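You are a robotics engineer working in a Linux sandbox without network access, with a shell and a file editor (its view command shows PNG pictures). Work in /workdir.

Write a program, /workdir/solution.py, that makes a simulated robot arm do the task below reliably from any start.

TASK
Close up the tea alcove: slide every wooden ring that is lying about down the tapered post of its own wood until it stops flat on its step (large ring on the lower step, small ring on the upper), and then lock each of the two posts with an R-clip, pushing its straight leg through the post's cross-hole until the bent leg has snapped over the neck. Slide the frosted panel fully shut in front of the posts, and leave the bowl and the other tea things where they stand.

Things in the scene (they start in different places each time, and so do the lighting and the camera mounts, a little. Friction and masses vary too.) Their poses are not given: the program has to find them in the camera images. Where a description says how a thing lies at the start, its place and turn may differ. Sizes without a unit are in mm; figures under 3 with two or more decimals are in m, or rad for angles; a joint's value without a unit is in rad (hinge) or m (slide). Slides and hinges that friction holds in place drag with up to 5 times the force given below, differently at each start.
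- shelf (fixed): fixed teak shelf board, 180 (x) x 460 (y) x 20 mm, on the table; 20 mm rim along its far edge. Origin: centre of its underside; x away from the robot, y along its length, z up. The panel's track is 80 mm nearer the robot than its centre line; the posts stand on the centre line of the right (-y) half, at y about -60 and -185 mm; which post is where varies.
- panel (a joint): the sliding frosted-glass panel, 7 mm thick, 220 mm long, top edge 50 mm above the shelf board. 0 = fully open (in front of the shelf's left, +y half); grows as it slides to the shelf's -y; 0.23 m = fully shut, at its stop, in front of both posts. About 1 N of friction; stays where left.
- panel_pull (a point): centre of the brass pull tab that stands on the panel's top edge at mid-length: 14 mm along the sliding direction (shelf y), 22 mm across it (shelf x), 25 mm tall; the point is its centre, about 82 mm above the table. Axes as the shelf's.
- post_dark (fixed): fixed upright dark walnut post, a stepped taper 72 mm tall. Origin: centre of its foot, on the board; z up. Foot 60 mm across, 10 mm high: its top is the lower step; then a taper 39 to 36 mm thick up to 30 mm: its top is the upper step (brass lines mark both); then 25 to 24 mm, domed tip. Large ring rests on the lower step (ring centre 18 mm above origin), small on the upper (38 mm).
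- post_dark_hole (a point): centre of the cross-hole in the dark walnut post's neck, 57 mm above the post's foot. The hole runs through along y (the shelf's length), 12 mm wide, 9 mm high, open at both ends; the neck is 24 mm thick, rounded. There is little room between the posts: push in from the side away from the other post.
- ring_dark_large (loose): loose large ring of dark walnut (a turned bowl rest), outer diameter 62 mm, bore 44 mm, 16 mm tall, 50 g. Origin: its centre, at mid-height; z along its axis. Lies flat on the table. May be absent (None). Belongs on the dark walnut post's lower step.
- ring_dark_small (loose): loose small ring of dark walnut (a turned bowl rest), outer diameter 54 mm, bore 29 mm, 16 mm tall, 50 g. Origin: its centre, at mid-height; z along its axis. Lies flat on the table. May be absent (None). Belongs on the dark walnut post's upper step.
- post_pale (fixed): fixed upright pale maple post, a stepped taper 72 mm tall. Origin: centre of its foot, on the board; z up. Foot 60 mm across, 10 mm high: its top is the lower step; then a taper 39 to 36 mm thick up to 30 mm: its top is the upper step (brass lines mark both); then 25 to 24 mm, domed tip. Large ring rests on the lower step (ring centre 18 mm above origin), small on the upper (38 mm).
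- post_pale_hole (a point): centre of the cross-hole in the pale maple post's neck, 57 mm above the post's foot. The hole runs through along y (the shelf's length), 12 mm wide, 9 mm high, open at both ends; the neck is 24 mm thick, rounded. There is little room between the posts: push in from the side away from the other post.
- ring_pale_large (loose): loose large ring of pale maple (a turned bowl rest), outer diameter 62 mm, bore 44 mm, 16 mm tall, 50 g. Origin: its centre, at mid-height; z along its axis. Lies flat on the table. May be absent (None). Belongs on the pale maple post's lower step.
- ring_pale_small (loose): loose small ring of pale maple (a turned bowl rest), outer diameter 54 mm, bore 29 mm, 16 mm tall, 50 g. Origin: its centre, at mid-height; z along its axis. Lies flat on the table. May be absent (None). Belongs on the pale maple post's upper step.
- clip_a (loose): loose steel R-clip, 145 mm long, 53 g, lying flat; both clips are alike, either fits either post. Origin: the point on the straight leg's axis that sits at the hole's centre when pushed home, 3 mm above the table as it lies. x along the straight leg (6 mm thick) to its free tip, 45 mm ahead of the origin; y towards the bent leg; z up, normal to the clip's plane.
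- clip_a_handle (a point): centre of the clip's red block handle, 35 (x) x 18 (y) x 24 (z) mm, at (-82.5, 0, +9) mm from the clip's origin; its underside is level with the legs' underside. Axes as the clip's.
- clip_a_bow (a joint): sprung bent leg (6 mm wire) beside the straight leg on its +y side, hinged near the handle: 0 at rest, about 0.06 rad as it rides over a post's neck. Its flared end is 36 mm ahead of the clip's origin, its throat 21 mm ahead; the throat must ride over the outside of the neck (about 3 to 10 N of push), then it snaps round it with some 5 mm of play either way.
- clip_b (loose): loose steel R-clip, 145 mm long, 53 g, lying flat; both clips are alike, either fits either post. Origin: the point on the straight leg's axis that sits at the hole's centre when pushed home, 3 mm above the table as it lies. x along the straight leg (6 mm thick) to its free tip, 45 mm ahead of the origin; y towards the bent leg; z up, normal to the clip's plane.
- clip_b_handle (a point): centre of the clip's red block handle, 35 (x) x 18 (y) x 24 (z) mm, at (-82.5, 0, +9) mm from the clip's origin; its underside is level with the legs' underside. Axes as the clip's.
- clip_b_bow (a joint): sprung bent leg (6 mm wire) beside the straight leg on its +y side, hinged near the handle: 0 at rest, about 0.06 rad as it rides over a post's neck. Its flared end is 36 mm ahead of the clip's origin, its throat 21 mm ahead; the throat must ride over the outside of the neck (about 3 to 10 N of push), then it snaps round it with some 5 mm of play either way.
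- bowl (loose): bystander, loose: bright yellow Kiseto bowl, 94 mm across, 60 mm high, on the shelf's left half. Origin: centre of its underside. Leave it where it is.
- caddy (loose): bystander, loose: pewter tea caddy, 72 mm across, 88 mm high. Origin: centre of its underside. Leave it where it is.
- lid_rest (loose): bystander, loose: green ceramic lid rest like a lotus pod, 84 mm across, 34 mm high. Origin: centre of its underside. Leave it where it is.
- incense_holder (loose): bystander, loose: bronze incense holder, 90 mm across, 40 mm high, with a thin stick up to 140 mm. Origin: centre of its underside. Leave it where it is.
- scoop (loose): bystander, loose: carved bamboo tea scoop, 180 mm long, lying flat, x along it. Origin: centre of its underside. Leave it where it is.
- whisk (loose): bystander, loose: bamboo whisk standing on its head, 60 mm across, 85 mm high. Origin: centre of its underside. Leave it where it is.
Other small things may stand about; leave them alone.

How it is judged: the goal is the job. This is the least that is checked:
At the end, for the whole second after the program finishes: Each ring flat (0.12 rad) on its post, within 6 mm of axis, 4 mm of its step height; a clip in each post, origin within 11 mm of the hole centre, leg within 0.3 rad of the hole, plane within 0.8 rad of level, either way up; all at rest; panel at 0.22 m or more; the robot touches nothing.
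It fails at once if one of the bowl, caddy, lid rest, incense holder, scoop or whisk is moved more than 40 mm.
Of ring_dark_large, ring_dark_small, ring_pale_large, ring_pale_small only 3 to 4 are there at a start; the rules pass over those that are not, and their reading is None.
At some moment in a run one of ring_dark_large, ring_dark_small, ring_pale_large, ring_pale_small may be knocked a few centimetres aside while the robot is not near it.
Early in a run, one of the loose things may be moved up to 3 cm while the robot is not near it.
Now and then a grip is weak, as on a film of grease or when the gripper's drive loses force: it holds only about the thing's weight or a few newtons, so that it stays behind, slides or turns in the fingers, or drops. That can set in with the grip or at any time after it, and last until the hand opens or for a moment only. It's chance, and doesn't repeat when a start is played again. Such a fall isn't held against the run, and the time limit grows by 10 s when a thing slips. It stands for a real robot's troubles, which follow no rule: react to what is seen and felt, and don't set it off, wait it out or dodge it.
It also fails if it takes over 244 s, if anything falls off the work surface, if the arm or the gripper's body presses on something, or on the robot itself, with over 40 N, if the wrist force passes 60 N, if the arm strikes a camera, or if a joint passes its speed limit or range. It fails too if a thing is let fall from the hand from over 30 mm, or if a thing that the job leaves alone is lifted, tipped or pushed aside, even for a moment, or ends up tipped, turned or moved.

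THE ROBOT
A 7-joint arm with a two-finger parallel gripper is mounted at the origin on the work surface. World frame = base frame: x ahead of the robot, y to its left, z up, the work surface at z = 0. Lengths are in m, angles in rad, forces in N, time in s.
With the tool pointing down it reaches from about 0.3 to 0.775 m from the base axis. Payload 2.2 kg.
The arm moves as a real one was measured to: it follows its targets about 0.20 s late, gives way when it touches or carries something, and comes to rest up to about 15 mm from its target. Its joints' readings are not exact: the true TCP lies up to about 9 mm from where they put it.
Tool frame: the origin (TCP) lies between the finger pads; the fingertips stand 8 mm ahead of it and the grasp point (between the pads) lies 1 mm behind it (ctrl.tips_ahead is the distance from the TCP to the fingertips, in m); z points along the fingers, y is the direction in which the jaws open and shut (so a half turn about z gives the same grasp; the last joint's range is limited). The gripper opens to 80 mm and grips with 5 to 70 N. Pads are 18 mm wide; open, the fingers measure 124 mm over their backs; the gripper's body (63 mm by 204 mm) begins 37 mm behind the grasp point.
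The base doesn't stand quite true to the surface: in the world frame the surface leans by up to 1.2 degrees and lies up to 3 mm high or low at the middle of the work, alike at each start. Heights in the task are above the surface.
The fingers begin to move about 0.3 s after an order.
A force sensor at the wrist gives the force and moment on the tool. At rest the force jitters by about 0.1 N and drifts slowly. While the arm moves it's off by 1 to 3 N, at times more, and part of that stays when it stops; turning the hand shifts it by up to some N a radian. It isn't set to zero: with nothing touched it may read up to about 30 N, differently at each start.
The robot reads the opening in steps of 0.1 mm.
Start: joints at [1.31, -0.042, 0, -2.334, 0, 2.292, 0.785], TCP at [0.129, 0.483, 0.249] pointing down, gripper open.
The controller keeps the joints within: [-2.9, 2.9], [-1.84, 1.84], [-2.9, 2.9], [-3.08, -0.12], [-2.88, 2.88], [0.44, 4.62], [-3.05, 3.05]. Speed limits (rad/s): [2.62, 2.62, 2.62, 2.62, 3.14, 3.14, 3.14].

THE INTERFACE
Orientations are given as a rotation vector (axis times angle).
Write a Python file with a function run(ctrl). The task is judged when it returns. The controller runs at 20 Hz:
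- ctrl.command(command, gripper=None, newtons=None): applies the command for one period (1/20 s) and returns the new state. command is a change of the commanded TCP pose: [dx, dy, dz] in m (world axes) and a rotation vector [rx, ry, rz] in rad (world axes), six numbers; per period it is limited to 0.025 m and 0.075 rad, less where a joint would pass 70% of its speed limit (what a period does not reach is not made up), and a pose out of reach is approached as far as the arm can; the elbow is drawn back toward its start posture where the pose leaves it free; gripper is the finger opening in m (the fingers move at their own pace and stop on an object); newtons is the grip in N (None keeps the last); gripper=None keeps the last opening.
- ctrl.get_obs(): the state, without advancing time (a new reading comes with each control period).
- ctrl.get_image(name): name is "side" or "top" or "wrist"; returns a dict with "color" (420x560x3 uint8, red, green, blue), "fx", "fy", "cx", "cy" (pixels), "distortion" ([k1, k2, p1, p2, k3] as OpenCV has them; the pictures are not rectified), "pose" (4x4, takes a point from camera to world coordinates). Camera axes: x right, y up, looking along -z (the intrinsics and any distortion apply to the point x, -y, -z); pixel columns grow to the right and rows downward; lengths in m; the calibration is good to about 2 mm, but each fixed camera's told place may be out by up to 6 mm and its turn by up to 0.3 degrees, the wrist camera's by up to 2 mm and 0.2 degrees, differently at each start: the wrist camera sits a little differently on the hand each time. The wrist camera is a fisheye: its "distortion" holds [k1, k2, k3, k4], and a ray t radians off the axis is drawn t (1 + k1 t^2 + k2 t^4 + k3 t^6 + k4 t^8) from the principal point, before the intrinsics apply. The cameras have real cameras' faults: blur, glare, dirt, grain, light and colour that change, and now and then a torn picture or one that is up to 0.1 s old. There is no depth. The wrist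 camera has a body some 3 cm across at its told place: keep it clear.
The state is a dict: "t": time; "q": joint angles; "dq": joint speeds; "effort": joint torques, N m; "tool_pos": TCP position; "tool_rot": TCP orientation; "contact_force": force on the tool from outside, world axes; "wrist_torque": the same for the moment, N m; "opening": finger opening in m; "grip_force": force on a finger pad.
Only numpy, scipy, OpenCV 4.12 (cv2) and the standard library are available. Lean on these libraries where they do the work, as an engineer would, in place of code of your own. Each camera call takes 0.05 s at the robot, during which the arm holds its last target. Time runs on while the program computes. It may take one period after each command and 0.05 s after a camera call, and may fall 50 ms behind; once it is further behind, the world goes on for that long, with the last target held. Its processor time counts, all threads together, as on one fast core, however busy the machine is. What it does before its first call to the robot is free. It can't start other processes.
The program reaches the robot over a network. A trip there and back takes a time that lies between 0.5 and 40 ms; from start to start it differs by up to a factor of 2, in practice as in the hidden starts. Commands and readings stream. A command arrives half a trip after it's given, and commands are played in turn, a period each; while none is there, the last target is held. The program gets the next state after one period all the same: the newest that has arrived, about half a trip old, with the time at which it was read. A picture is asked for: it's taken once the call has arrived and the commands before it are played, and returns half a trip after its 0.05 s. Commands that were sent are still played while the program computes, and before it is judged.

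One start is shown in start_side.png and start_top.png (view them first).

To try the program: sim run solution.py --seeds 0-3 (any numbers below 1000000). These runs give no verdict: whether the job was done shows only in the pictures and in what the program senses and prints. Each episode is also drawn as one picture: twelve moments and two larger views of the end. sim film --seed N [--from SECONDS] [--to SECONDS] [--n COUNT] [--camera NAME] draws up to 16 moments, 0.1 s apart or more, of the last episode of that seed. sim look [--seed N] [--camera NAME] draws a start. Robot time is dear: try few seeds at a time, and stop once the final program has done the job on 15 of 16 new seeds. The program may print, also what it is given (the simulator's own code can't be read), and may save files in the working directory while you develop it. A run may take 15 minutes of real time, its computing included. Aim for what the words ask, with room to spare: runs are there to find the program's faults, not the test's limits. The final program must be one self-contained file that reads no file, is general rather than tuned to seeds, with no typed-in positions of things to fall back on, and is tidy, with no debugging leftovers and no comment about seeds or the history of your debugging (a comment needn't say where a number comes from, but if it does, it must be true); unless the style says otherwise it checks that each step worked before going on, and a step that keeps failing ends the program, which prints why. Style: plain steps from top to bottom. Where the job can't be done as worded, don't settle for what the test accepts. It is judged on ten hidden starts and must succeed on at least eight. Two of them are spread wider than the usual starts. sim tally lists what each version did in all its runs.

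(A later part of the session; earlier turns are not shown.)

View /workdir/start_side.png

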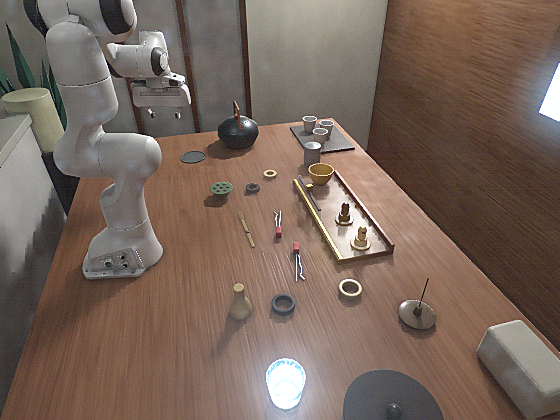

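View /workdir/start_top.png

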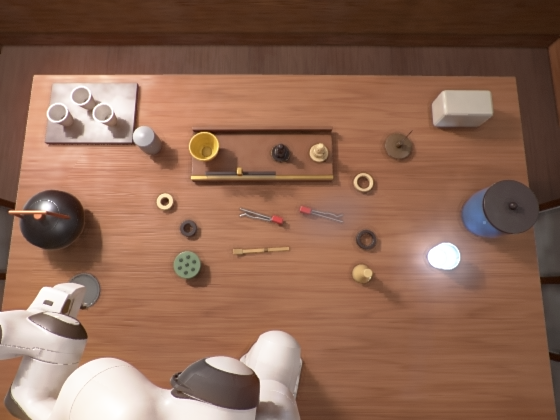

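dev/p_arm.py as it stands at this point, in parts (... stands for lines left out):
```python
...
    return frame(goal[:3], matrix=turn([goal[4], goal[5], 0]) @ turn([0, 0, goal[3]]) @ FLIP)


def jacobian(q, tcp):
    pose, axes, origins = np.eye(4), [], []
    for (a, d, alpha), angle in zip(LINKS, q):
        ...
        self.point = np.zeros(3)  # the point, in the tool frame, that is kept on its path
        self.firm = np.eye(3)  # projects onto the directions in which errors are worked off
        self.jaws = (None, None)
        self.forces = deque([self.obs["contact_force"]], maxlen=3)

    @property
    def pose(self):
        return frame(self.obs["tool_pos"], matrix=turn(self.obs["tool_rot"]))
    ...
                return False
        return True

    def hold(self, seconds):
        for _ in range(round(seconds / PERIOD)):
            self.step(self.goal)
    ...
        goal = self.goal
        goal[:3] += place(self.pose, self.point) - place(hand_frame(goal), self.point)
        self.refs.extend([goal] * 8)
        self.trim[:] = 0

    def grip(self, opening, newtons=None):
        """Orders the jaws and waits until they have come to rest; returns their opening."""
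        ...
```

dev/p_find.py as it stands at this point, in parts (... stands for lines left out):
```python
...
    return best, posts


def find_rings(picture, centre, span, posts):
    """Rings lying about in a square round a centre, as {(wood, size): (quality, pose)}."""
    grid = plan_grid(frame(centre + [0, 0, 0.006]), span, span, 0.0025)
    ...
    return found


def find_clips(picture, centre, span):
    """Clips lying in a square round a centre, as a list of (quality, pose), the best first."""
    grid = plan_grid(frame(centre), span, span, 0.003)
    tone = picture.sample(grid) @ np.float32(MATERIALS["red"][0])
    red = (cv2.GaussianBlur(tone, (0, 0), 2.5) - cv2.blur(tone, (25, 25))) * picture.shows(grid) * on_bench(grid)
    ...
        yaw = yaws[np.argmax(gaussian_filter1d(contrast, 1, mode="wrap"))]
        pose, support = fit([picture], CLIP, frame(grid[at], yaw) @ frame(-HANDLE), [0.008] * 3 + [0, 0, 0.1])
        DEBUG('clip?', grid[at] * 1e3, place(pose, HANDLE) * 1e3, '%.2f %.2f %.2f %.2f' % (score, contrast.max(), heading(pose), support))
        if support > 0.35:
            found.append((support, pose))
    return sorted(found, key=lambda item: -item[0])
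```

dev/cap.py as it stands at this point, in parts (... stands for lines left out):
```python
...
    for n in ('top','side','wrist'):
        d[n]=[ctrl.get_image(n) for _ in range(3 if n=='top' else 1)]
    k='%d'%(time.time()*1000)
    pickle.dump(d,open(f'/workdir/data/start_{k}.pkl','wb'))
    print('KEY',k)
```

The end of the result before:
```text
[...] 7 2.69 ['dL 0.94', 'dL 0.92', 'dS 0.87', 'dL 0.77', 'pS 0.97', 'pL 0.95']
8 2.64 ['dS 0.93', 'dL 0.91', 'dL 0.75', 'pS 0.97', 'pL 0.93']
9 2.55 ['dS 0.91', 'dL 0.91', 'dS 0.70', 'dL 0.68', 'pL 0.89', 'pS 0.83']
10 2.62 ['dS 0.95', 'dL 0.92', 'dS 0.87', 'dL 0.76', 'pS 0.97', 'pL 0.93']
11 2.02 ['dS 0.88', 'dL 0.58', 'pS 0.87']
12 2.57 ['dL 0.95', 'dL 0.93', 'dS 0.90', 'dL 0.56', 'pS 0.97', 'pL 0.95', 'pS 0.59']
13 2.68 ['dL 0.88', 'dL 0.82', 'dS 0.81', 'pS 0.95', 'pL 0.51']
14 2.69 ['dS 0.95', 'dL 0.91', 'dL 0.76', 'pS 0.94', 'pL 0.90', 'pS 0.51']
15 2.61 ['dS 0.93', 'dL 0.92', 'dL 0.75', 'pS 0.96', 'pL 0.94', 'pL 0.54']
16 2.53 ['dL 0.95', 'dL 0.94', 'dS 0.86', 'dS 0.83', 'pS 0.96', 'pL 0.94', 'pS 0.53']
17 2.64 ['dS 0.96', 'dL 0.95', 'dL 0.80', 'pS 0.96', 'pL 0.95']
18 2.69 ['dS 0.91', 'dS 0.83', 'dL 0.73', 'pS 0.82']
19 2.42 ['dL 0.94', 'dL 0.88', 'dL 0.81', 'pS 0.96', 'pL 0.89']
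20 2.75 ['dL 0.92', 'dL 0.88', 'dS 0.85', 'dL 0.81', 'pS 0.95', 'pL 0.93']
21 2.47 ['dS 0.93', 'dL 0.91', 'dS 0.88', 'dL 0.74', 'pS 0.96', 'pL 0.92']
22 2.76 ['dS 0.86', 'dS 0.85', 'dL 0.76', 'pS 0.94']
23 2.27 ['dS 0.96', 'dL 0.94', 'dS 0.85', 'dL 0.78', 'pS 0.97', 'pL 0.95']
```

```bash
cd /workdir; cat > dev/p_head.py <<'E'
"""Closes up the tea alcove: rings onto their posts, an R-clip through each post, then the panel.

Lengths are in m, angles in rad, forces in N, poses are 4x4 matrices. The steps are in run(), at the end.
"""
from collections import deque
from itertools import product

import cv2
import numpy as np
from scipy.ndimage import gaussian_filter1d
from scipy.spatial.transform import Rotation

# The robot.
PERIOD = 0.05
FLIP = np.diag([1.0, -1.0, -1.0])
UP = np.array([0, 0, 1.0])
LINKS = [(0, 0.333, 0), (0, 0, -np.pi / 2), (0, 0.316, np.pi / 2), (0.0825, 0, np.pi / 2),
         (-0.0825, 0.384, -np.pi / 2), (0, 0, np.pi / 2), (0.088, 0, np.pi / 2)]  # a, d, alpha
JOINT_SPEED = np.array([2.62] * 4 + [3.14] * 3)
JOINT_STIFFNESS = np.diag([40.0, 30, 50, 25, 35, 25, 10])
TOOL_STIFFNESS = np.diag([400.0, 400, 400, 15, 15, 15])
JOINT_FRICTION = np.array([0.94, 1.02, 0.85, 1.02, 0.85, 0.55, 0.32])
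JOINT_SAG = np.array([0, -1.15, 0, 0.45, 0, 0.2, 0])
TRIM_LIMIT = np.array([0.012] * 3 + [0.03] * 3)
YAW_RANGE = (-2.1, 3.68)  # of the hand, from the arm's bearing
TIPS = 0.008  # the fingertips ahead of the TCP
CAMERA_AHEAD = 0.072  # the wrist camera along the tool's x

# The things.
WOODS = ("dark", "pale")
RINGS = {"large": (0.031, 0.022, 0.018), "small": (0.027, 0.0145, 0.038)}  # radius, bore radius, seat height
BOARD = 0.02
POST_TOP, HOLE, NECK = 0.072, 0.057, 0.012
HANDLE = np.array([-0.0825, 0, 0.009])
CLIP_TIP = np.array([0.048, 0, 0])
TRACK, PULL_HEIGHT, PULL_OPEN, PULL_SHUT = -0.08, 0.0825, 0.115, -0.115  # in the shelf's frame

# TCP heights above the table at which the hand clears everything but the incense stick, and the stick too.
LOW, HIGH = 0.135, 0.185


class StepFailed(Exception):
    pass


E
python3 - <<'E'
s=open('dev/p_arm.py').read()
s=s.replace('''def jacobian(''','''def hand_goal(pose):
    """The goal for a tool pose; its yaw is the one that suits the last joint best."""
    axis = np.cross(-UP, pose[:3, 2])
    lean = axis / np.sinc(np.arccos(min(1.0, -pose[2, 2])) / np.pi)
    middle = np.arctan2(pose[1, 3], pose[0, 3]) + np.mean(YAW_RANGE)
    return np.r_[pose[:3, 3], middle + wrap(heading(turn(-lean) @ pose[:3, :3]) - middle), lean[:2]]


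def reachable(goal):
    flange = place(hand_frame(goal), (0, 0, -0.211))
    stretch = np.hypot(np.hypot(flange[0], flange[1]) - 0.088, flange[2] - 0.333)
    return stretch < 0.708 and YAW_RANGE[0] < goal[3] - np.arctan2(goal[1], goal[0]) < YAW_RANGE[1]


def jacobian(''')
s=s.replace('''        self.forces = deque([self.obs["contact_force"]], maxlen=3)
''','''        self.forces = deque([self.obs["contact_force"]], maxlen=3)
        self.mounts = []
''')
s=s.replace('''    def hold(self''','''    def creep(self, direction, distance, speed, stop):
        """Feels its way along a line, soft in that direction. Returns whether stop() ended it."""
        start = self.goal
        self.firm = np.eye(3) - np.outer(direction, direction)
        stopped = False
        for gone in np.r_[np.arange(0, distance, speed * PERIOD)[1:], [distance] * 2 * self.LAG]:
            self.step(start + np.r_[gone * direction, 0, 0, 0])
            stopped = stop()
            if stopped:
                break
        self.firm = np.eye(3)
        return stopped

    def hold(self''')
s=s.replace('''        self.trim[:] = 0
''','''        self.trim[:3] *= 0.5
''')
s+='''
    def look(self):
        """A wrist picture, with the hand's pose at the moment it was taken."""
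        shot = self.ctrl.get_image("wrist")
        self.mounts.append(np.linalg.inv(self.pose) @ shot["pose"])
        mount = np.median(self.mounts, axis=0)
        mount[:3, :3] = Rotation.from_matrix(mount[:3, :3]).as_matrix()
        return Picture(shot, shot["pose"] @ np.linalg.inv(mount), self.obs["opening"])

    def look_from(self, *goals):
        self.move(*goals)
        self.settle(0.01)
        return self.look()


'''
open('dev/p_arm.py','w').write(s)

s=open('dev/p_find.py').read()
a=s.index('def find_rings');b=s.index('def find_clips')
s=s[:a]+'''def find_rings(picture, scene, centre, span):
    """Rings lying about in a square round a centre, as a list of (score, wood, size, position)."""
    grid = scene.surface(plan_grid(frame(centre), span, span, 0.0025)) + 0.014 * UP
    free = on_bench(grid)
    for post in scene.posts.values():
        free &= np.linalg.norm(grid[..., :2] - post[:2], axis=2) > 0.05
    radii = [r for outer, bore, _ in RINGS.values() for r in (outer, -bore)]
    edges = np.array([circle_score(picture, grid, wood, radii) for wood in WOODS])
    scores = np.max(2 * edges[:, ::2] + edges[:, 1::2], axis=0) / 3 * free
    found = []
    for score, at in peaks(scores.max(0), 6, 18):
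        if score < 0.65:
            break
        size = list(RINGS)[np.argmax(scores[:, at[0], at[1]])]
        outer, bore, _ = RINGS[size]
        face, around = np.median(picture.sample(grid[at] + [circle((outer + bore) / 2, 0), circle(outer + 0.02, 0)]), 1)
        found.append((score, "pale" if face[0] - around[0] > -0.1 else "dark", size, grid[at] - 0.006 * UP))
        DEBUG('ring?', found[-1][1:3], grid[at] * 1e3, '%.2f red %.2f' % (score, face[0] - around[0]), scores[:, at[0], at[1]].round(2).tolist())
    return found


'''+s[b:]
s=s.replace('''def find_clips(picture, centre, span):''','''def find_clips(picture, scene, centre, span):''').replace("grid = plan_grid(frame(centre), span, span, 0.003)","grid = scene.surface(plan_grid(frame(centre), span, span, 0.003)) + 0.014 * UP").replace("support > 0.35","support > 0.55")
s+='''

def find_pull(picture, shelf):
    """Pose of the panel's pull tab, somewhere above its track."""
    strip = plan_grid(shelf @ frame((TRACK, 0, PULL_HEIGHT + 0.01)), 0.006, 0.15, 0.002)
    tone = np.mean(picture.sample(strip) @ np.sum(MATERIALS["brass"], axis=0), axis=0)
    contrast = (gaussian_filter1d(tone, 3) - gaussian_filter1d(tone, 12)) * picture.shows(strip[3])
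    start = frame(strip[3, np.argmax(contrast)] - 0.01 * UP, heading(shelf))
    pose, support = fit([picture], PULL, start, [0.003, 0.008, 0.001, 0, 0, 0])
    DEBUG('pull', place(np.linalg.inv(shelf), pose[:3, 3]) * 1e3, '%.2f %.2f' % (contrast.max(), support))
    if contrast.max() < 0.05:
        raise StepFailed("the pull tab is not to be seen")
    return pose


'''
open('dev/p_find.py','w').write(s)
E
cat > dev/p_job.py <<'E'
# ---------------------------------------------------------------- the scene, and room for the hand

# The hand as boxes (centre, size) in the tool frame: the body in two tiers, then the camera.
HAND_BOXES = [((0, 0, -0.043), (0.048, 0.204, 0.01)), ((0, 0, -0.098), (0.063, 0.204, 0.1)),
              ((CAMERA_AHEAD, -0.009, -0.088), (0.04, 0.04, 0.04))]


def hand_boxes(opening):
    fingers = [((0, side * (opening / 2 + 0.011), -0.016), (0.022, 0.022, 0.048)) for side in (-1, 1)]
    return HAND_BOXES + fingers


def gaps(points, pose, boxes):
    """Each point's distance from the nearest of the boxes carried by a pose; negative inside."""
    centres, sizes = np.transpose(boxes, (1, 0, 2))
    beyond = np.abs(place(np.linalg.inv(pose), points)[:, None] - centres) - sizes / 2
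    return np.min(np.linalg.norm(np.maximum(beyond, 0), axis=2) + np.minimum(beyond.max(2), 0), axis=1)


def crowding(obstacles, goal, opening):
    """How hard the hand at a goal is pressed by obstacles (x, y, z, certainty): 0 is free, 1 touching."""
    nearness = np.clip(1 - gaps(obstacles[:, :3], hand_frame(goal), hand_boxes(opening)) / 0.025, 0, 1.5)
    return np.mean(np.sort(np.r_[nearness * obstacles[:, 3], 0, 0, 0])[-3:])


class Scene:
    """What has been found out so far."""

    def __init__(self):
        self.overviews = []  # the fixed cameras' pictures of the start
        self.posts = {}  # wood: centre of the foot
        self.shelf = None
        self.stick = None
        self.rings = {}  # (wood, size): centre, of those still lying about
        self.seated = []  # (wood, size)
        self.clips = []  # poses of those still lying about
        self.jaw_middle = []  # tool y at which held rings were seen: the wrist camera's own error

    def set_posts(self, posts):
        self.posts = posts
        self.outer, self.inner = sorted(WOODS, key=lambda wood: posts[wood][1])
        along = posts[self.inner] - posts[self.outer]
        middle = (posts[self.inner] + posts[self.outer]) / 2
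        self.shelf = frame(middle, np.arctan2(-along[0], along[1])) @ frame((0, 0.1225, -BOARD))
        self.table = self.shelf[2, 3]

    def on_shelf(self, points):
        local = place(np.linalg.inv(self.shelf), points)
        return (np.abs(local[..., 0]) < 0.09) & (np.abs(local[..., 1]) < 0.23)

    def surface(self, points):
        """The points dropped onto the table or the shelf board."""
        points = np.array(points, float)
        points[..., 2] = self.table + BOARD * self.on_shelf(points)
        return points

    def stick_points(self):
        if self.stick is None:
            return np.zeros((0, 3))
        return np.linspace(self.stick, self.stick + 0.141 * UP, 48)

    def fixtures(self):
        """Points (x, y, z, certainty) on the panel, the shelf's edges, the posts and the incense stick."""
        lines = [((TRACK, -0.025, z), (TRACK, 0.23, z)) for z in (0.03, 0.05, 0.07)]
        lines += [((TRACK - 0.01, 0.08, 0.095), (TRACK - 0.01, 0.125, 0.095)),
                  ((-0.09, -0.23, BOARD), (-0.09, 0.23, BOARD)), ((0.085, -0.23, 0.04), (0.085, 0.23, 0.04))]
        lines += [((-0.09, y, BOARD), (0.09, y, BOARD)) for y in (-0.23, 0.23)]
        points = [place(self.shelf, np.linspace(a, b, 60)) for a, b in lines] + [self.stick_points()]
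        points += [post + turned((0.03, 0.026), (NECK, POST_TOP)) for post in self.posts.values()]
        points = np.vstack(points)
        return np.c_[points, np.ones(len(points))]

    def obstacles(self, picture, pose, own_box):
        """The fixtures, and points near a thing (whose own box is left out) that no camera sees as bare wood."""
        ground = plan_grid(frame(self.surface(place(pose, own_box[0]))), 0.17, 0.17, 0.007)
        grid = np.vstack([ground + height * UP for height in (0.012, 0.035, 0.06, 0.085)])
        certainty = np.ones(grid.shape[:2])
        for view, least in [(picture, 0.0)] + [(view, 0.3) for view in self.overviews]:
            hue = cv2.blur(view.sample(grid) @ np.float32([-1, 1, 0]), (2, 2))
            odd = hue - np.median(hue)
            certainty *= np.where(view.shows(grid), np.clip(np.maximum(odd - 0.04, -odd - 0.15) / 0.05, least, 1), 0.3)
        points = np.c_[grid.reshape(-1, 3), certainty.ravel()]
        points = points[(points[:, 3] > 0.2) & (gaps(points[:, :3], pose, [own_box]) > 0.008)]
        return np.vstack([points, self.fixtures()])

    def cruise(self, start, end, radius):
        """TCP height for going from start to end with a load of the given radius."""
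        near = self.stick is not None and np.min(np.linalg.norm(
            np.linspace(start[:2], end[:2], 30) - self.stick[:2], axis=1)) < radius + 0.03
        return self.table + (HIGH if near else LOW)


def at_height(goal, z):
    return np.r_[goal[:2], z, goal[3:]]


def camera_over(point, z, yaw):
    """The goal that puts the wrist camera straight above a point."""
    return np.r_[point[:2] - CAMERA_AHEAD * np.array([np.cos(yaw), np.sin(yaw)]), z, yaw]


def look_down_on(arm, scene, point, yaw=None):
    z = scene.table + HIGH
    yaw = np.arctan2(point[1], point[0]) if yaw is None else yaw
    rise = [at_height(arm.goal, z)] if arm.goal[2] < z - 0.01 else []
    return arm.look_from(*rise, camera_over(point, z, yaw))


def pressed(arm, direction, newtons):
    """A test of whether moving in a direction has since met the given resistance."""
    start = arm.force
    return lambda: (start - arm.force) @ direction > newtons


def lower(arm, goal, what):
    """Goes down to a goal, backing off if something is in the way."""
    start = arm.goal
    if not arm.move(goal, speed=0.1, stop=pressed(arm, -UP, 7)):
        arm.relax()
        arm.move(at_height(arm.goal, start[2]))
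        raise StepFailed(f"something is in the way of {what}")


def set_down(arm, scene, goal):
    """Puts what is in the hand back down at the goal it was gripped at."""
    arm.move(at_height(arm.goal, scene.table + HIGH), at_height(goal, scene.table + HIGH), at_height(goal, goal[2] + 0.04))
    arm.settle()
    arm.creep(-UP, 0.04, 0.03, pressed(arm, -UP, 5))
    arm.relax()
    arm.grip(0.08)


def check_held(arm, width, what):
    if abs(arm.obs["opening"] - width) > 0.004:
        raise StepFailed(f"{what} is not in the fingers")


# ---------------------------------------------------------------- looking round

def survey(arm):
    """Wrist pictures that together cover the table within reach."""
    bearings = sorted((0.65, 0, -0.65), key=lambda bearing: -bearing * arm.goal[1])
    arm.move(at_height(arm.goal, max(arm.goal[2], HIGH)))
    return [arm.look_from([0.47 * np.cos(b), 0.47 * np.sin(b), 0.22, b]) for b in bearings]


def measure_shelf(arm, scene):
    """Finds the posts from the top camera, then triangulates them and the incense stick from the wrist."""
    scene.overviews = [Picture(arm.ctrl.get_image(name)) for name in ("top", "side")]
    score, posts = find_posts(scene.overviews[0])
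    if score < 1.5:
        score, posts = max((find_posts(picture) for picture in survey(arm)), key=lambda found: found[0])
    if score < 1.5:
        raise StepFailed("the posts are not to be seen")
    scene.set_posts(posts)
    yaw = heading(scene.shelf)
    pictures = [arm.look_from(camera_over(place(scene.shelf, (-0.01, y, 0)), 0.17, yaw)) for y in (0.01, -0.1225, -0.26)]
    for wood in WOODS:
        pose = frame(posts[wood], yaw)
        for reach in (0.016, 0.005):
            pose, support = fit(pictures, post_shape(wood), pose, [0.01] * 3 + [0] * 3, reach)
        DEBUG('post', wood, posts[wood] * 1e3, pose[:3, 3] * 1e3, '%.2f' % support)
        SHOW(pictures, post_shape(wood), pose)
        if support < 0.45:
            raise StepFailed(f"the {wood} post does not look like a post")
        posts[wood] = pose[:3, 3]
    scene.set_posts(posts)
    scene.stick = find_stick(pictures[-1], scene.shelf)


def locate_rings(arm, scene):
    """Lists the rings that lie about; one that is not seen clearly gets a look from close by."""
    pictures = survey(arm)
    sightings = [ring for picture in pictures for ring in find_rings(picture, scene, picture.eye, 0.28)]
    sure = [ring for ring in sightings if ring[0] > 0.88]
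    sightings += find_rings(Picture(arm.ctrl.get_image("top")), scene, (0.3, 0, 0), 0.6)
    visited = []
    for _, _, _, spot in sorted(sightings, key=lambda ring: -ring[0]):
        if len(visited) < 5 and all(np.linalg.norm(spot - other) > 0.045 for other in visited + [r[3] for r in sure]):
            visited.append(spot)
            sure += [ring for ring in find_rings(look_down_on(arm, scene, spot), scene, spot, 0.08) if ring[0] > 0.72]
    scene.rings = {(wood, size): spot for _, wood, size, spot in sorted(sure, key=lambda ring: ring[0])
                   if (wood, size) not in scene.seated}
    DEBUG('rings', {k: (v * 1e3).round() for k, v in scene.rings.items()})
    return pictures


def locate_clips(scene, pictures, count):
    sightings = [clip for picture in pictures for clip in find_clips(picture, scene, picture.eye, 0.28)]
    scene.clips = []
    for _, pose in sorted(sightings, key=lambda clip: -clip[0]):
        if all(np.linalg.norm(place(pose, HANDLE) - place(other, HANDLE)) > 0.025 for other in scene.clips):
            scene.clips.append(pose)
    scene.clips = scene.clips[:count]


def take_stock(arm, scene):
    pictures = locate_rings(arm, scene)
    locate_clips(scene, pictures, 2)
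    if len(scene.rings) < 3 or len(scene.clips) < 2:
        raise StepFailed(f"only {len(scene.rings)} rings and {len(scene.clips)} clips are to be seen")


# ---------------------------------------------------------------- rings

def roomiest_yaw(obstacles, position, opening, liked):
    goals = [hand_goal(hand_frame(np.r_[position, liked + k * np.pi / 12, 0, 0])) for k in range(-11, 13)]
    costs = [crowding(obstacles, goal, opening) + 0.06 * abs(goal[3] - liked) + 9 * (not reachable(goal))
             for goal in goals]
    DEBUG('yaw %.2f liked %.2f cost %.2f' % (goals[int(np.argmin(costs))][3], liked, min(costs)), (np.array(costs[5:17]) * 10))
    return goals[int(np.argmin(costs))][3]


def pick_ring(arm, scene, wood, size):
    """Grips a ring by its upper half. Returns the goal at which it was gripped."""
    radius, bore, _ = RINGS[size]
    arm.jaws = (0.08, None)
    for search in (False, True):
        if search:
            locate_rings(arm, scene)
        if (wood, size) in scene.rings:
            picture = look_down_on(arm, scene, scene.rings[wood, size])
            seen = [r[3] for r in find_rings(picture, scene, scene.rings[wood, size], 0.13) if r[1:3] == (wood, size)]
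            if seen:
                break
    else:
        raise StepFailed("the ring is not to be seen")
    centre = scene.rings[wood, size] = seen[0]

    obstacles = scene.obstacles(picture, frame(centre), ((0, 0, 0), (2 * radius, 2 * radius, 0.3)))
    yaw = roomiest_yaw(obstacles, centre + 0.004 * UP, 0.08, arm.goal[3])
    picture = arm.look_from([*centre[:2], arm.goal[2], yaw], [*centre[:2], centre[2] + 0.07, yaw])
    pose, support = fit([picture], ring_shape(wood, size), frame(centre), [0.008, 0.008, 0.004, 0, 0, 0], bore=bore)
    DEBUG('ring fit', centre * 1e3, pose[:3, 3] * 1e3, '%.2f' % support)
    SHOW([picture], ring_shape(wood, size), pose, bore)
    if support < 0.35:
        raise StepFailed("the ring is not where it was")
    centre = pose[:3, 3]

    # The surface is felt with the fingertips, which fixes the height at which the ring is gripped.
    arm.move([*centre[:2], centre[2] + 0.035, yaw])
    arm.settle(0.002)
    lower(arm, [*centre[:2], centre[2] + 0.008, yaw], "the fingers")
    arm.settle(0.002, 0.5)
    felt = arm.creep(-UP, 0.024, 0.018, pressed(arm, -UP, 2.5))
    DEBUG('touch', felt, (arm.pose[:3, 3] - centre) * 1e3)
    arm.relax()
    rise = arm.pose[2, 3] - centre[2]
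    if not felt or rise > 0.009:
        raise StepFailed("the fingertips did not find the surface beside the ring")
    ray = centre - picture.eye
    arm.move([*(centre + ray * rise / ray[2])[:2], arm.pose[2, 3] + 0.008, yaw])
    arm.settle(0.0015, 0.6)
    arm.grip(0.0, 35)
    check_held(arm, 2 * radius, "the ring")
    return arm.goal


def ring_in_hand(picture, wood, size, expected):
    pose, support = fit([picture], ring_shape(wood, size), picture.hand @ expected,
                        [0.004, 0.002, 0.002, 0.02, 0.15, 0], 0.005, bore=RINGS[size][1])
    SHOW([picture], ring_shape(wood, size), pose, RINGS[size][1])
    held = np.linalg.inv(picture.hand) @ pose
    DEBUG('ring in hand', held[:3, 3] * 1e3, 'tilt %.2f sup %.2f' % (np.arccos(-held[2, 2]), support))
    return held, support > 0.35 and -held[2, 2] > np.cos(0.2)


def ring_hiders(scene, wood, without=None):
    return [scene.posts[w] + turned((RINGS[s][0] + 0.002, RINGS[s][2] - 0.008), (RINGS[s][0] + 0.002, RINGS[s][2] + 0.008))
            for w, s in scene.seated if (w, s) != without]


def ring_is_seated(arm, scene, wood, size):
    """Looks at the post aslant, where the ring's height shows."""
    post = scene.posts[wood]
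    yaw = heading(scene.shelf)
    z = scene.table + HIGH
    picture = arm.look_from(at_height(arm.goal, z), camera_over(place(frame(post, yaw), (-0.13, 0, 0)), z - 0.03, yaw))
    seat = frame(post + RINGS[size][2] * UP, yaw)
    hiders = [post + solid for solid, _ in post_shape(wood)] + ring_hiders(scene, wood)
    pose, support = fit([picture], ring_shape(wood, size), seat, [0.0015, 0.0015, 0.004, 0.03, 0.03, 0], 0.004, hiders)
    SHOW([picture], ring_shape(wood, size), pose, None, hiders)
    DEBUG('seated?', (pose[:3, 3] - seat[:3, 3]) * 1e3, 'tilt %.2f sup %.2f' % (np.arccos(min(1, pose[2, 2])), support))
    return support > 0.4 and np.linalg.norm(pose[:3, 3] - seat[:3, 3]) < 0.006


def thread_ring(arm, scene, wood, size):
    radius, _, seat = RINGS[size]
    gripped_at = pick_ring(arm, scene, wood, size)
    picture = arm.look_from(at_height(gripped_at, scene.table + LOW))
    check_held(arm, 2 * radius, "the ring")
    held, level = ring_in_hand(picture, wood, size, frame((0, 0, TIPS), matrix=FLIP))

    # Stop short of the post with the camera above it, and measure ring and post in one picture.
    post = scene.posts[wood]
    if level:
        others = scene.fixtures()
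        others = others[np.linalg.norm(others[:, :2] - post[:2], axis=1) > 0.035]
        yaw = roomiest_yaw(others, post + (seat + 0.02) * UP, 0.08, heading(scene.shelf))
        front = place(frame(post, heading(scene.shelf)), (-0.16, 0, 0))
        z = scene.cruise(gripped_at, front, 0.06)
        picture = arm.look_from([*front[:2], z, yaw], camera_over(post, scene.table + LOW, yaw))
        check_held(arm, 2 * radius, "the ring")
        held, level = ring_in_hand(picture, wood, size, held)
    if not level:
        set_down(arm, scene, gripped_at)
        raise StepFailed("the ring has turned in the fingers")
    scene.jaw_middle.append(held[1, 3])
    hiders = [place(picture.hand @ held, ring_shape(wood, size)[0][0])]
    shape = post_shape(wood) + [part for w, s in scene.seated if w == wood for part in ring_shape(w, s, RINGS[s][2])]
    pose, support = fit([picture], shape, frame(post), [0.003, 0.003, 0.001, 0, 0, 0], 0.005, hiders)
    DEBUG('post again', (pose[:3, 3] - post) * 1e3, '%.2f' % support)
    SHOW([picture], shape, pose, None, hiders)
    axis = pose[:3, 3] if support > 0.4 else post

    # Slide it down as far as its step, or as the palm can go before it meets the post's tip.
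    offset = hand_frame([0, 0, 0, yaw, 0, 0])[:2, :2] @ held[:2, 3]
    above = np.r_[axis[:2] - offset, post[2] + POST_TOP + 0.016 + TIPS, yaw, 0, 0]
    end = post[2] + max(seat + TIPS, POST_TOP + 0.003 - 0.038)
    arm.move(at_height(above, arm.goal[2]), above)
    for nudge in [(0, 0), (0.003, 0), (-0.003, 0), (0, 0.003), (0, -0.003)]:
        arm.move(np.r_[above[:2] + nudge, arm.goal[2:]])
        arm.settle(0.0015)
        blocked = arm.creep(-UP, arm.goal[2] - end, 0.035, pressed(arm, -UP, 6))
        short = arm.pose[2, 3] - end
        DEBUG('slide', blocked, '%.1f' % (short * 1e3), arm.error() * 1e3)
        arm.relax()
        if short < 0.005:
            break
        arm.move(at_height(arm.goal, arm.goal[2] + 0.006))
    else:
        set_down(arm, scene, gripped_at)
        raise StepFailed("the ring does not go down the post")
    arm.grip(0.078)
    if not ring_is_seated(arm, scene, wood, size):
        raise StepFailed("the ring is not on its step")
    scene.seated.append((wood, size))
    del scene.rings[wood, size]


# ---------------------------------------------------------------- clips

# Ways to grip a handle: the hand's yaw from the clip's heading, the handle's width between the jaws,
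# how deep it is gripped, and a handicap. End to end, the hand is slim beside the clip and sees it from the side.
GRIPS = [(np.pi / 2, 0.035, 0.011, 0.0), (-np.pi / 2, 0.035, 0.011, 0.0), (0.0, 0.018, 0.015, 0.35)]
CLIP_BOXES = [(HANDLE, (0.035, 0.018, 0.024)), ((-0.009, 0.009, 0), (0.114, 0.024, 0.006))]
CLIP_SHADOW = ((-0.026, 0.007, 0), (0.15, 0.034, 0.3))
STAND_OFF = CLIP_TIP[0] + NECK + 0.006


def hand_on_clip(grip):
    """The tool's pose in the clip's frame."""
    yaw, _, depth, _ = grip
    return hand_frame([*(HANDLE + (0.012 - depth + TIPS) * UP), yaw, 0, 0])


def plan_push(scene, wood, hand, width):
    """The clip's pose when home, as (cost, pose), for a tool pose given in the clip's frame.

    The hole's play lets the clip swing and roll a little, to pass the incense stick or to stay within reach.
    """
    yaw = heading(scene.shelf) + (np.pi / 2 if wood == scene.outer else -np.pi / 2)
    stick = scene.stick_points()
    plans = []
    for swing, roll in product(np.linspace(-0.18, 0.18, 9), (-0.3, -0.2, -0.1, 0, 0.1, 0.2)):
        home = frame(scene.posts[wood] + HOLE * UP, yaw + swing) @ frame((0, 0, 0), matrix=turn([roll, 0, 0]))
        cost = 1.2 * abs(swing) + 0.5 * abs(roll)
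        if len(stick) and wood == scene.outer:
            swept = np.vstack([stick + back * home[:3, 0] for back in np.linspace(0, STAND_OFF, 4)])
            gap = min(gaps(swept, home @ hand, hand_boxes(width + 0.015)).min(), gaps(swept, home, CLIP_BOXES).min())
            cost += 90 * max(0, 0.012 - gap)
        cost += 9 * (not all(reachable(hand_goal(home @ frame((-back, 0, 0)) @ hand)) for back in (0, STAND_OFF)))
        plans.append((cost, home))
    return min(plans, key=lambda plan: plan[0])


def choose_grip(scene, picture, clip, push_costs):
    obstacles = scene.obstacles(picture, clip, CLIP_SHADOW)
    options = []
    for grip, push_cost in zip(GRIPS, push_costs):
        goal = hand_goal(clip @ hand_on_clip(grip))
        cost = 2 * crowding(obstacles, goal, grip[1] + 0.025) ** 2 + 9 * (not reachable(goal))
        options.append((cost + push_cost + grip[3], grip))
    DEBUG('grips', [round(o[0], 2) for o in options], np.round(push_costs, 2).tolist())
    return min(options)


def pick_clip(arm, scene, wood):
    """Grips the clip that suits a post best. Returns the grip, its goal and the clip's pose in the hand."""
    push_costs = [plan_push(scene, wood, hand_on_clip(grip), grip[1])[0] for grip in GRIPS]
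    for search in (False, True):
        if search:
            locate_clips(scene, survey(arm), 2)
        if scene.clips:
            middle = np.mean([place(clip, HANDLE / 2) for clip in scene.clips], axis=0)
            picture = look_down_on(arm, scene, middle)
            seen = [pose for _, pose in find_clips(picture, scene, middle, 0.28)]
            if seen:
                break
    else:
        raise StepFailed("no clip is to be seen")
    choices = [choose_grip(scene, picture, clip, push_costs) for clip in seen]
    best = choices.index(min(choices))
    (cost, grip), clip = choices[best], seen[best]
    if cost > 3:
        raise StepFailed("no clip can be gripped in a way that suits the post")

    arm.jaws = (grip[1] + 0.025, None)
    goal = hand_goal(clip @ hand_on_clip(grip))
    picture = arm.look_from(at_height(goal, arm.goal[2]), at_height(goal, goal[2] + 0.065))
    for reach in (0.012, 0.004):
        clip, support = fit([picture], CLIP, clip, [0.006] * 3 + [0.01, 0.01, 0.08], reach)
    DEBUG('clip fit', place(clip, HANDLE) * 1e3, '%.2f' % support)
    SHOW([picture], CLIP, clip)
    if support < 0.45:
        raise StepFailed("the clip is not where it was")
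    goal = hand_goal(clip @ hand_on_clip(grip))
    arm.move(at_height(goal, goal[2] + 0.03))
    arm.settle(0.002)
    lower(arm, goal, "the hand")
    arm.settle(0.001)
    arm.grip(0.0, 65)
    check_held(arm, grip[1], "the clip")
    scene.clips = [other for other in scene.clips if np.linalg.norm(other[:3, 3] - clip[:3, 3]) > 0.04]
    return grip, goal


def clip_in_hand(picture, scene, grip, expected):
    """The held clip's pose in the tool frame, and whether it still sits as expected."""
    centred = expected.copy()
    centred[1, 3] += np.median(scene.jaw_middle) - place(expected, HANDLE)[1]
    about_handle = [(solid - HANDLE, material) for solid, material in CLIP]
    slack = [0.0005, 0.002, 0.002] if grip[0] else [0.002, 0.0005, 0.002]
    pose, support = fit([picture], about_handle, picture.hand @ centred @ frame(HANDLE), slack + [0.03] * 3, 0.006)
    SHOW([picture], about_handle, pose)
    held = np.linalg.inv(picture.hand) @ pose @ frame(-HANDLE)
    DEBUG('clip in hand', place(held, HANDLE) * 1e3, place(held, CLIP_TIP) * 1e3, '%.2f' % support)
    return held, support > 0.5 and np.linalg.norm(place(held, CLIP_TIP) - place(expected, CLIP_TIP)) < 0.012


def push_home(arm, home, held):
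    """Feeds the straight leg into the hole, trying beside it if it butts, and pushes the bent leg over the neck."""
    along = home[:3, 0]

    def progress():
        return ((arm.pose @ held)[:3, 3] - home[:3, 3]) @ along

    entered = 0.004 - CLIP_TIP[0]
    for side, up in [(0, 0), (0, 3), (0, -3), (0, 6), (0, -6), (4, 1.5), (-4, 1.5), (4, -2.5), (-4, -2.5)]:
        back = STAND_OFF - 0.002
        arm.move(hand_goal(home @ frame((-back, side / 1000, up / 1000)) @ np.linalg.inv(held)))
        arm.settle(0.001, 2.0)
        butts = pressed(arm, along, 4)
        f0 = arm.force
        arm.creep(along, back + entered + 0.008, 0.012, lambda: TRACE(arm, home, held, f0) or butts() or progress() > entered)
        DEBUG('feed', side, up, '%.1f' % (progress() * 1e3), (arm.force - f0) @ home[:3, :3])
        if progress() > entered - 0.008:
            break
        arm.relax()
        arm.move(arm.goal - np.r_[0.005 * along, 0, 0, 0])
    else:
        return False
    jammed = pressed(arm, along, 22)
    arm.creep(along, 0.085, 0.02, lambda: TRACE(arm, home, held, f0) or jammed() or progress() > -0.002)
    arm.relax()
    arm.hold(0.3)
    DEBUG('pushed', '%.1f' % (progress() * 1e3), (arm.force - f0) @ home[:3, :3])
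    return progress() > -0.008


def lock_post(arm, scene, wood):
    grip, gripped_at = pick_clip(arm, scene, wood)
    picture = arm.look_from(at_height(gripped_at, scene.table + LOW))
    check_held(arm, grip[1], "the clip")
    held, steady = clip_in_hand(picture, scene, grip, np.linalg.inv(hand_on_clip(grip)))

    if steady:
        cost, home = plan_push(scene, wood, np.linalg.inv(held), grip[1])
        DEBUG('plan %.2f' % cost, rotvec(frame((0, 0, 0), heading(scene.shelf) + np.pi / 2 * (1 if wood == scene.outer else -1))[:3, :3].T @ home[:3, :3]).round(2).tolist())
        ready = hand_goal(home @ frame((-STAND_OFF, 0, 0)) @ np.linalg.inv(held))
        z = scene.cruise(gripped_at, ready, 0.14)
        arm.move(at_height(arm.goal, z), at_height(ready, z))
        arm.point = place(held, CLIP_TIP)
        arm.settle(0.002)
        check_held(arm, grip[1], "the clip")
        held, steady = clip_in_hand(arm.look(), scene, grip, held)
    if not steady:
        set_down(arm, scene, gripped_at)
        raise StepFailed("the clip has turned in the fingers")

    # Before the hole, measure the post once more, from where the hand now is.
    lower(arm, hand_goal(home @ frame((-STAND_OFF, 0, 0.002)) @ np.linalg.inv(held)), "the clip")
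    arm.settle(0.002)
    picture = arm.look()
    hiders = ring_hiders(scene, wood) + [place(picture.hand @ held, solid) for solid, _ in CLIP]
    hiders += [post + solid for other, post in scene.posts.items() if other != wood for solid, _ in post_shape(other)]
    pose, support = fit([picture], post_shape(wood), frame(scene.posts[wood]), [0.0015] * 3 + [0] * 3, 0.004, hiders)
    DEBUG('post at hole', (pose[:3, 3] - scene.posts[wood]) * 1e3, '%.2f' % support)
    SHOW([picture], post_shape(wood), pose, None, hiders)
    if support > 0.4:
        home[:3, 3] = pose[:3, 3] + HOLE * UP

    if not push_home(arm, home, held):
        arm.move(hand_goal(home @ frame((-STAND_OFF, 0, 0)) @ np.linalg.inv(held)))
        set_down(arm, scene, gripped_at)
        raise StepFailed("the clip does not go into the hole")
    arm.point = np.zeros(3)
    arm.grip(grip[1] + 0.015)
    picture = arm.look_from(at_height(arm.goal, arm.goal[2] + 0.06))
    hiders = [scene.posts[wood] + post_shape(wood)[-1][0]]
    clip, support = fit([picture], CLIP, home @ frame((0, 0, 0), matrix=turn([0, -0.08, 0])), [0.005, 0.002, 0.002, 0.2, 0.08, 0.08], 0.008, hiders)
    SHOW([picture], CLIP, clip, None, hiders)
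    DEBUG('clip home?', (np.linalg.inv(home) @ clip)[:3, 3] * 1e3, rotvec(home[:3, :3].T @ clip[:3, :3]).round(2).tolist(), '%.2f' % support)
    if support < 0.35 or np.linalg.norm(clip[:3, 3] - home[:3, 3]) > 0.01:
        raise StepFailed("the clip is not home")


# ---------------------------------------------------------------- the panel

def shut_panel(arm, scene):
    yaw = heading(scene.shelf)
    along = -scene.shelf[:3, 1]
    z = scene.table + HIGH
    arm.jaws = (0.06, None)
    over = place(scene.shelf, (TRACK, PULL_OPEN - 0.03, 0))
    pull = find_pull(arm.look_from(at_height(arm.goal, z), [*over[:2], z, yaw]), scene.shelf)
    pull = find_pull(arm.look_from([*pull[:2, 3], scene.table + LOW, yaw]), scene.shelf)
    goal = np.r_[pull[:2, 3], scene.table + PULL_HEIGHT + 0.005, yaw]
    lower(arm, goal, "the fingers")
    arm.settle(0.002)
    arm.grip(0.0, 30)
    check_held(arm, 0.014, "the pull tab")

    shut = place(scene.shelf, (TRACK, PULL_SHUT, 0))
    distance = (shut - arm.pose[:3, 3]) @ along
    stopped = pressed(arm, along, 12)
    f0 = arm.force
    if distance > 0.02:
        arm.firm = np.outer(UP, UP)
        arm.move(arm.goal + np.r_[(distance - 0.012) * along, 0, 0, 0], speed=0.08, stop=stopped)
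    DEBUG('panel force', (arm.force - f0))
    at_stop = arm.creep(along, 0.06, 0.025, stopped)
    left = (shut - arm.pose[:3, 3]) @ along
    DEBUG('panel', at_stop, '%.1f' % (left * 1e3), arm.force - f0)
    arm.relax()
    arm.hold(0.3)
    arm.grip(0.05)
    pull = find_pull(arm.look_from(at_height(arm.goal, scene.table + LOW + 0.02)), scene.shelf)
    if not at_stop or (shut - pull[:3, 3]) @ along > 0.008:
        raise StepFailed("the panel is not at its stop")


# ---------------------------------------------------------------- the job

def attempt(name, step, arm, *args, tries=4):
    """Runs a step until it works, and ends the program if it keeps failing."""
    for left in reversed(range(tries)):
        try:
            step(arm, *args)
            print(f"{arm.obs['t']:5.1f} s  {name}: done")
            return
        except StepFailed as trouble:
            print(f"{arm.obs['t']:5.1f} s  {name}: {trouble}")
            arm.point = np.zeros(3)
            arm.grip(min(0.08, arm.obs["opening"] + 0.02))
            arm.move(at_height(arm.goal, max(arm.goal[2], HIGH)))
            if not left:
                raise StepFailed(f"{name} failed {tries} times, last because {trouble}") from None


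def run(ctrl):
    cv2.setNumThreads(1)
    arm, scene = Arm(ctrl), Scene()
    try:
        attempt("measure the shelf", measure_shelf, arm, scene)
        attempt("find rings and clips", take_stock, arm, scene)
        for size, wood in product(RINGS, WOODS):
            if (wood, size) in scene.rings:
                attempt(f"thread the {size} {wood} ring", thread_ring, arm, scene, wood, size)
        for wood in (scene.outer, scene.inner):
            attempt(f"lock the {wood} post", lock_post, arm, scene, wood)
        attempt("shut the panel", shut_panel, arm, scene)
    except StepFailed as trouble:
        print(f"Stopping: {trouble}")
    arm.hold(0.3)
E
cat > dev/p_dbg.py <<'E'


# ======== dev only
import pickle,time
np.set_printoptions(precision=1,suppress=True,linewidth=200)
LOG={'show':[],'trace':[],'pics':[],'obs':[]};T=[0]
def DEBUG(*a): print('   [%.1f]'%T[0],*a)
def SHOW(pics,shape,pose,bore=None,hiders=()):
    for p in pics: LOG['show'].append((T[0],p.shot,p.hand,p.opening,shape,pose,bore,hiders))
def TRACE(arm,home,held,f0):
    LOG['trace'].append(np.r_[arm.obs['t'],place(np.linalg.inv(home)@arm.pose@held,CLIP_TIP)*1e3,(arm.obs['contact_force']-f0)@home[:3,:3]]);return False
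class Spy:
    def __init__(s,c): s.c=c
    def get_obs(s): return s.c.get_obs()
    def command(s,*a):
        o=s.c.command(*a);T[0]=o['t'];LOG['obs'].append(o);return o
    def get_image(s,n):
        i=s.c.get_image(n);LOG['pics'].append((n,i,s.c.get_obs()));return i
_run=run
def run(ctrl):
    try: _run(Spy(ctrl))
    finally:
        for n in ('top',): Spy(ctrl).get_image(n)
        k='%d'%(time.time()*1e6);print('KEY',k);pickle.dump(LOG,open(f'/workdir/data/start_{k}.pkl','wb'))
E
cat > dev/go.sh <<'E'
cd /workdir
cat dev/p_head.py dev/p_arm.py dev/p_vis.py dev/p_find.py dev/p_job.py dev/p_dbg.py $2 > dev/trial.py
sim run dev/trial.py --seeds $1 > log.txt 2>&1
awk '/^seed/{s=$2; sub(":","",s)} /KEY/{print "mv data/start_"$2".pkl data/r"s".pkl"}' log.txt | sh
cat log.txt >> all.log
E
cat > dev/show.py <<'E'
import sys
exec(open('/workdir/dev/t.py').read())
D=pickle.load(open(f'/workdir/data/r{sys.argv[1]}.pkl','rb'));L=[]
t0,t1=(map(float,sys.argv[2:4]) if len(sys.argv)>2 else (0,999))
for t,shot,hand,op,shape,pose,bore,hid in D['show']:
    if t0<=t<=t1:
        im=overlay(Picture(shot,hand,op),shape,pose,bore,280,hid);cv2.putText(im,'%.1f'%t,(3,16),0,.55,(255,255,0),2);L.append(im)
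sheet(L,7)
E
bash dev/go.sh 20; cat log.txt
```

```text
seed 20: ran (167.8 s, 0.97 s of it while the program computed)
  peaks (forces smoothed over 0.04 s; joint_speed as a share of its limit): {'wrist_N': 17.81, 'joint_speed': 0.54}
  printed:
       [7.3] post dark [ 637.5 -155.    20. ] [ 643.4 -159.7   22.2] 0.79
       [7.3] post pale [ 637.5 -282.5   20. ] [ 642.  -285.8   21.1] 0.93
       [7.3] stick [ 637.5 -412.2    9.6] [ 638.6 -412.5    2.2] 0.80 0.78
      7.3 s  measure the shelf: done
       [13.7] ring? ('pale', 'large') [ 426.4 -168.9   15.6] 0.94 red 0.37 [0.9399999976158142, 0.4099999964237213]
       [13.7] ring? ('dark', 'small') [ 463.9 -491.4   15.6] 0.93 red -0.76 [0.28999999165534973, 0.9300000071525574]
       [13.7] ring? ('pale', 'large') [ 427.8 -164.8   15.6] 0.93 red 0.36 [0.9300000071525574, 0.47999998927116394]
       [13.7] ring? ('pale', 'small') [417.2 352.4  15.6] 0.98 red 0.44 [0.30000001192092896, 0.9800000190734863]
       [13.7] ring? ('dark', 'large') [499.7 477.4  15.6] 0.93 red -0.51 [0.9300000071525574, 0.15000000596046448]
       [13.7] ring? ('pale', 'large') [ 420.  -167.5   15.6] 0.93 red 0.32 [0.9300000071525574, 0.41999998688697815]
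       [13.7] ring? ('dark', 'small') [ 457.5 -487.5   15.6] 0.84 red -0.57 [0.20000000298023224, 0.8399999737739563]
       [13.7] rings {('dark', 'large'): array([500., 477.,  10.]), ('pale', 'large'): array([ 426., -169.,   10.]), ('dark', 'small'): array([ 464., -491.,   10.]), ('pale', 'small'): array([417., 352.,  10.])}
       [13.7] clip? [489.4 -94.4  15.6] [491.9 -87.8  15. ] 0.63 0.18 2.32 0.91
       [13.7] clip? [ 717.4 -313.4   35.6] [ 718.5 -313.    35.8] 0.26 0.13 1.79 0.20
       [13.7] clip? [ 717.4 -148.4   35.6] [ 727.6 -144.4   35.6] 0.23 0.16 -1.46 0.34
       [13.7] clip? [493.8 -80.3  15.6] [492.7 -80.5  15.1] 0.49 0.20 2.31 0.87
       [13.7] clip? [436.8 144.7  15.6] [433.9 151.1  18.6] 0.41 0.16 2.13 0.86
       [13.7] clip? [718.8  42.7  35.6] [718.9  39.   35.8] 0.17 0.08 -1.95 0.12
       [13.7] clip? [429.2 156.9  15.6] [428.6 158.1  15.6] 0.48 0.20 2.13 0.92
       [13.7] clip? [147.2 612.9  15.6] [144.6 613.9  18.3] 0.18 0.10 0.42 0.19
       [13.7] clip? [507.2 483.9  15.6] [509.3 483.8  14.7] 0.18 0.05 1.53 0.26
     13.7 s  find rings and clips: done
       [16.0] ring? ('dark', 'large') [494.7 472.4  15.6] 0.89 red -0.68 [0.8899999856948853, -0.15000000596046448]
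       [16.0] ring? ('pale', 'small') [414.7 354.9  15.6] 0.79 red 0.43 [0.2800000011920929, 0.7900000214576721]
       [16.0] yaw 0.24 liked 0.76 cost 0.03 [2.3 2.5 2.4 1.6 0.3 0.5 1.4 1.1 1.5 1.5 0.6 0.8]
       [17.9] ring fit [494.7 472.4   9.6] [491.6 474.3  13.4] 0.59
       [20.5] touch True [-0.  -0.8  4.1]
       [23.5] ring in hand [-1.8 -0.8  8.9] tilt 0.01 sup 0.66
       [23.5] yaw 0.51 liked -0.01 cost 0.03 [0.9 0.8 0.6 0.5 0.3 5.7 4.7 5.7 0.3 0.5 0.8 1. ]
       [27.8] ring in hand [-2.  -1.2  9.1] tilt 0.01 sup 0.75
       [27.8] post again [-1.1  0.8  0.2] 0.97
       [32.0] slide False 2.3 [-0.7  0.4 -2.3]
       [35.0] seated? [0.7 1.1 2.3] tilt 0.00 sup 0.65
     35.0 s  thread the large dark ring: done
       [36.9] ring? ('pale', 'large') [ 426.4 -166.4   15.6] 0.95 red 0.41 [0.949999988079071, 0.2800000011920929]
       [36.9] yaw 0.41 liked -0.38 cost 0.10 [1.1 2.4 6.  5.4 5.5 4.3 3.3 2.8 2.3 1.  1.1 1.2]
       [39.0] ring fit [ 426.4 -166.4    9.6] [ 424.9 -165.9    7.4] 0.85
       [41.9] touch True [-0.3 -0.   2.4]
       [45.4] ring in hand [-1.8 -1.5  9.9] tilt 0.02 sup 0.80
       [45.4] yaw -0.80 liked -0.01 cost 0.05 [1.  0.9 0.6 0.5 0.6 6.1 5.  6.1 0.6 0.5 0.6 0.9]
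       [48.2] ring in hand [-1.9 -1.4  9.7] tilt 0.02 sup 0.85
       [48.2] post again [1.4 2.  0.1] 1.00
       [52.2] slide False 2.1 [-0.4 -0.1 -2.1]
       [55.2] seated? [-0.1  1.1 -0.7] tilt 0.00 sup 0.97
     55.2 s  thread the large pale ring: done
       [57.1] ring? ('dark', 'small') [ 461.4 -491.4   15.6] 0.94 red -0.66 [0.18000000715255737, 0.9399999976158142]
       [57.1] yaw 1.02 liked -0.81 cost 0.14 [ 2.9  9.1 12.3 12.4  9.8  9.7  6.4 10.4 14.5 15.5 15.  10.2]
       [60.8] ring fit [ 461.4 -491.4    9.6] [ 459.3 -491.6    5.7] 0.74
       [64.1] touch True [-0.5  0.5  2.7]
       [67.4] ring in hand [-1.  -1.1  9.7] tilt 0.03 sup 0.76
       [67.4] yaw -0.01 liked -0.01 cost 0.00 [0.9 0.8 0.6 0.5 0.3 0.2 0.  0.2 0.3 0.5 0.7 0.9]
       [70.1] ring in hand [-1.5 -0.8 10.5] tilt 0.06 sup 0.81
       [70.1] post again [-0.9  2.4 -0.1] 0.93
       [74.0] slide False 1.4 [ 0.5 -0.3 -1.4]
       [77.0] seated? [0.6 0.7 3.7] tilt 0.00 sup 0.85
     77.0 s  thread the small dark ring: done
       [80.2] ring? ('pale', 'small') [417.2 354.9  15.6] 0.98 red 0.45 [0.33000001311302185, 0.9800000190734863]
       [80.2] yaw 0.70 liked 0.70 cost 0.00 [4.7 3.6 3.4 3.3 0.9 0.2 0.  0.2 0.4 3.1 4.6 4.8]
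       [82.1] ring fit [417.2 354.9   9.6] [412.7 353.5  11.6] 0.92
       [84.8] touch True [-0.3 -0.7  3.2]
       [88.0] ring in hand [-2.7 -1.4  9.6] tilt 0.02 sup 0.78
       [88.0] yaw -0.01 liked -0.01 cost 0.01 [0.9 0.8 0.6 0.5 0.3 1.8 0.1 2.1 0.3 0.5 0.6 0.8]
       [92.4] ring in hand [-2.5 -1.3  9.5] tilt 0.00 sup 0.92
       [92.4] post again [-2.1  1.9 -0. ] 1.00
       [96.3] slide False 2.1 [-0.6  0.4 -2.1]
       [99.3] seated? [ 0.6 -0.   2.6] tilt 0.01 sup 0.88
     99.3 s  thread the small pale ring: done
       [101.9] clip? [494.3 -83.3  15.6] [490.8 -79.5  13.9] 0.48 0.20 2.32 0.86
       [101.9] clip? [431.3 156.7  15.6] [429.3 158.6  13.8] 0.39 0.20 2.14 0.92
       [101.9] clip? [ 617.3 -149.3   35.6] [ 623.9 -142.5   39.9] 0.21 0.14 -0.60 0.27
       [101.9] grips [np.float64(0.43), np.float64(0.43), np.float64(2.18)] [0.42, 0.42, 1.5]
       [101.9] grips [np.float64(11.55), np.float64(3.0), np.float64(6.35)] [0.42, 0.42, 1.5]
       [103.8] clip fit [426.5 158.9  15. ] 0.82
       [109.0] clip in hand [-1.9 -1.4  8.4] [   1.  -132.    14.7] 0.88
       [109.0] plan 0.64 [-0.3, 0.03, -0.18]
       [112.9] clip in hand [-2.3 -1.3  8.8] [   0.4 -132.    14. ] 0.87
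       [115.6] post at hole [0.1 0.5 0.4] 0.71
       [119.3] feed 0 0 -43.8 [-0.4 -0.1 -0.4]
       [121.8] pushed 0.2 [0.1 1.4 1. ]
       [124.0] clip home? [-3.7  2.4  0.8] [-0.12, -0.21, 0.05] 0.92
    124.0 s  lock the pale post: done
       [126.9] clip? [495.6 -82.7  15.6] [492.3 -80.6  16.4] 0.45 0.20 2.32 0.87
       [126.9] clip? [720.6  46.3  35.6] [720.2  39.9  35.7] 0.18 0.15 2.26 0.40
       [126.9] clip? [621.6  52.3  35.6] [620.   52.4  34.9] 0.18 0.10 -2.02 0.23
       [126.9] grips [np.float64(11.16), np.float64(2.54), np.float64(4.85)] [0.0, 0.0, 0.0]
       [129.2] clip fit [489.1 -80.7  11.2] 0.80
       [135.3] clip in hand [-0.7 -1.5  7.9] [   2.8 -132.2   14. ] 0.90
       [135.3] plan 0.00 [0.0, 0.0, 0.0]
       [139.4] clip in hand [-1.6 -1.2  8. ] [   2.  -131.8   13.3] 0.84
       [140.8] post at hole [-0.5  0.1  0.4] 0.70
       [142.9] feed 0 0 -58.1 [-4.1 -0.4  0.2]
       [145.5] feed 0 3 -43.6 [ 0.3 -0.  -0.1]
       [148.0] pushed -1.0 [0.3 0.8 0.4]
       [150.3] clip home? [-3.2  3.3  1.8] [-0.39, -0.22, -0.01] 0.77
    150.3 s  lock the dark post: done
       [155.4] pull [-82.8 101.6  82.6] 0.42 0.81
       [156.6] pull [-83.6 102.6  82.6] 0.42 0.84
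       [161.4] panel force [ 3.8  3.3 -6.8]
       [163.1] panel True 0.4 [ 7.7 12.1 -9.7]
       [165.9] pull [ -80.9 -113.8   82.5] 0.35 0.74
    165.9 s  shut the panel: done
    KEY 1799227455552591
seed 20 drawn, picture: /workdir/pics/film_33_20.png
1 run
```

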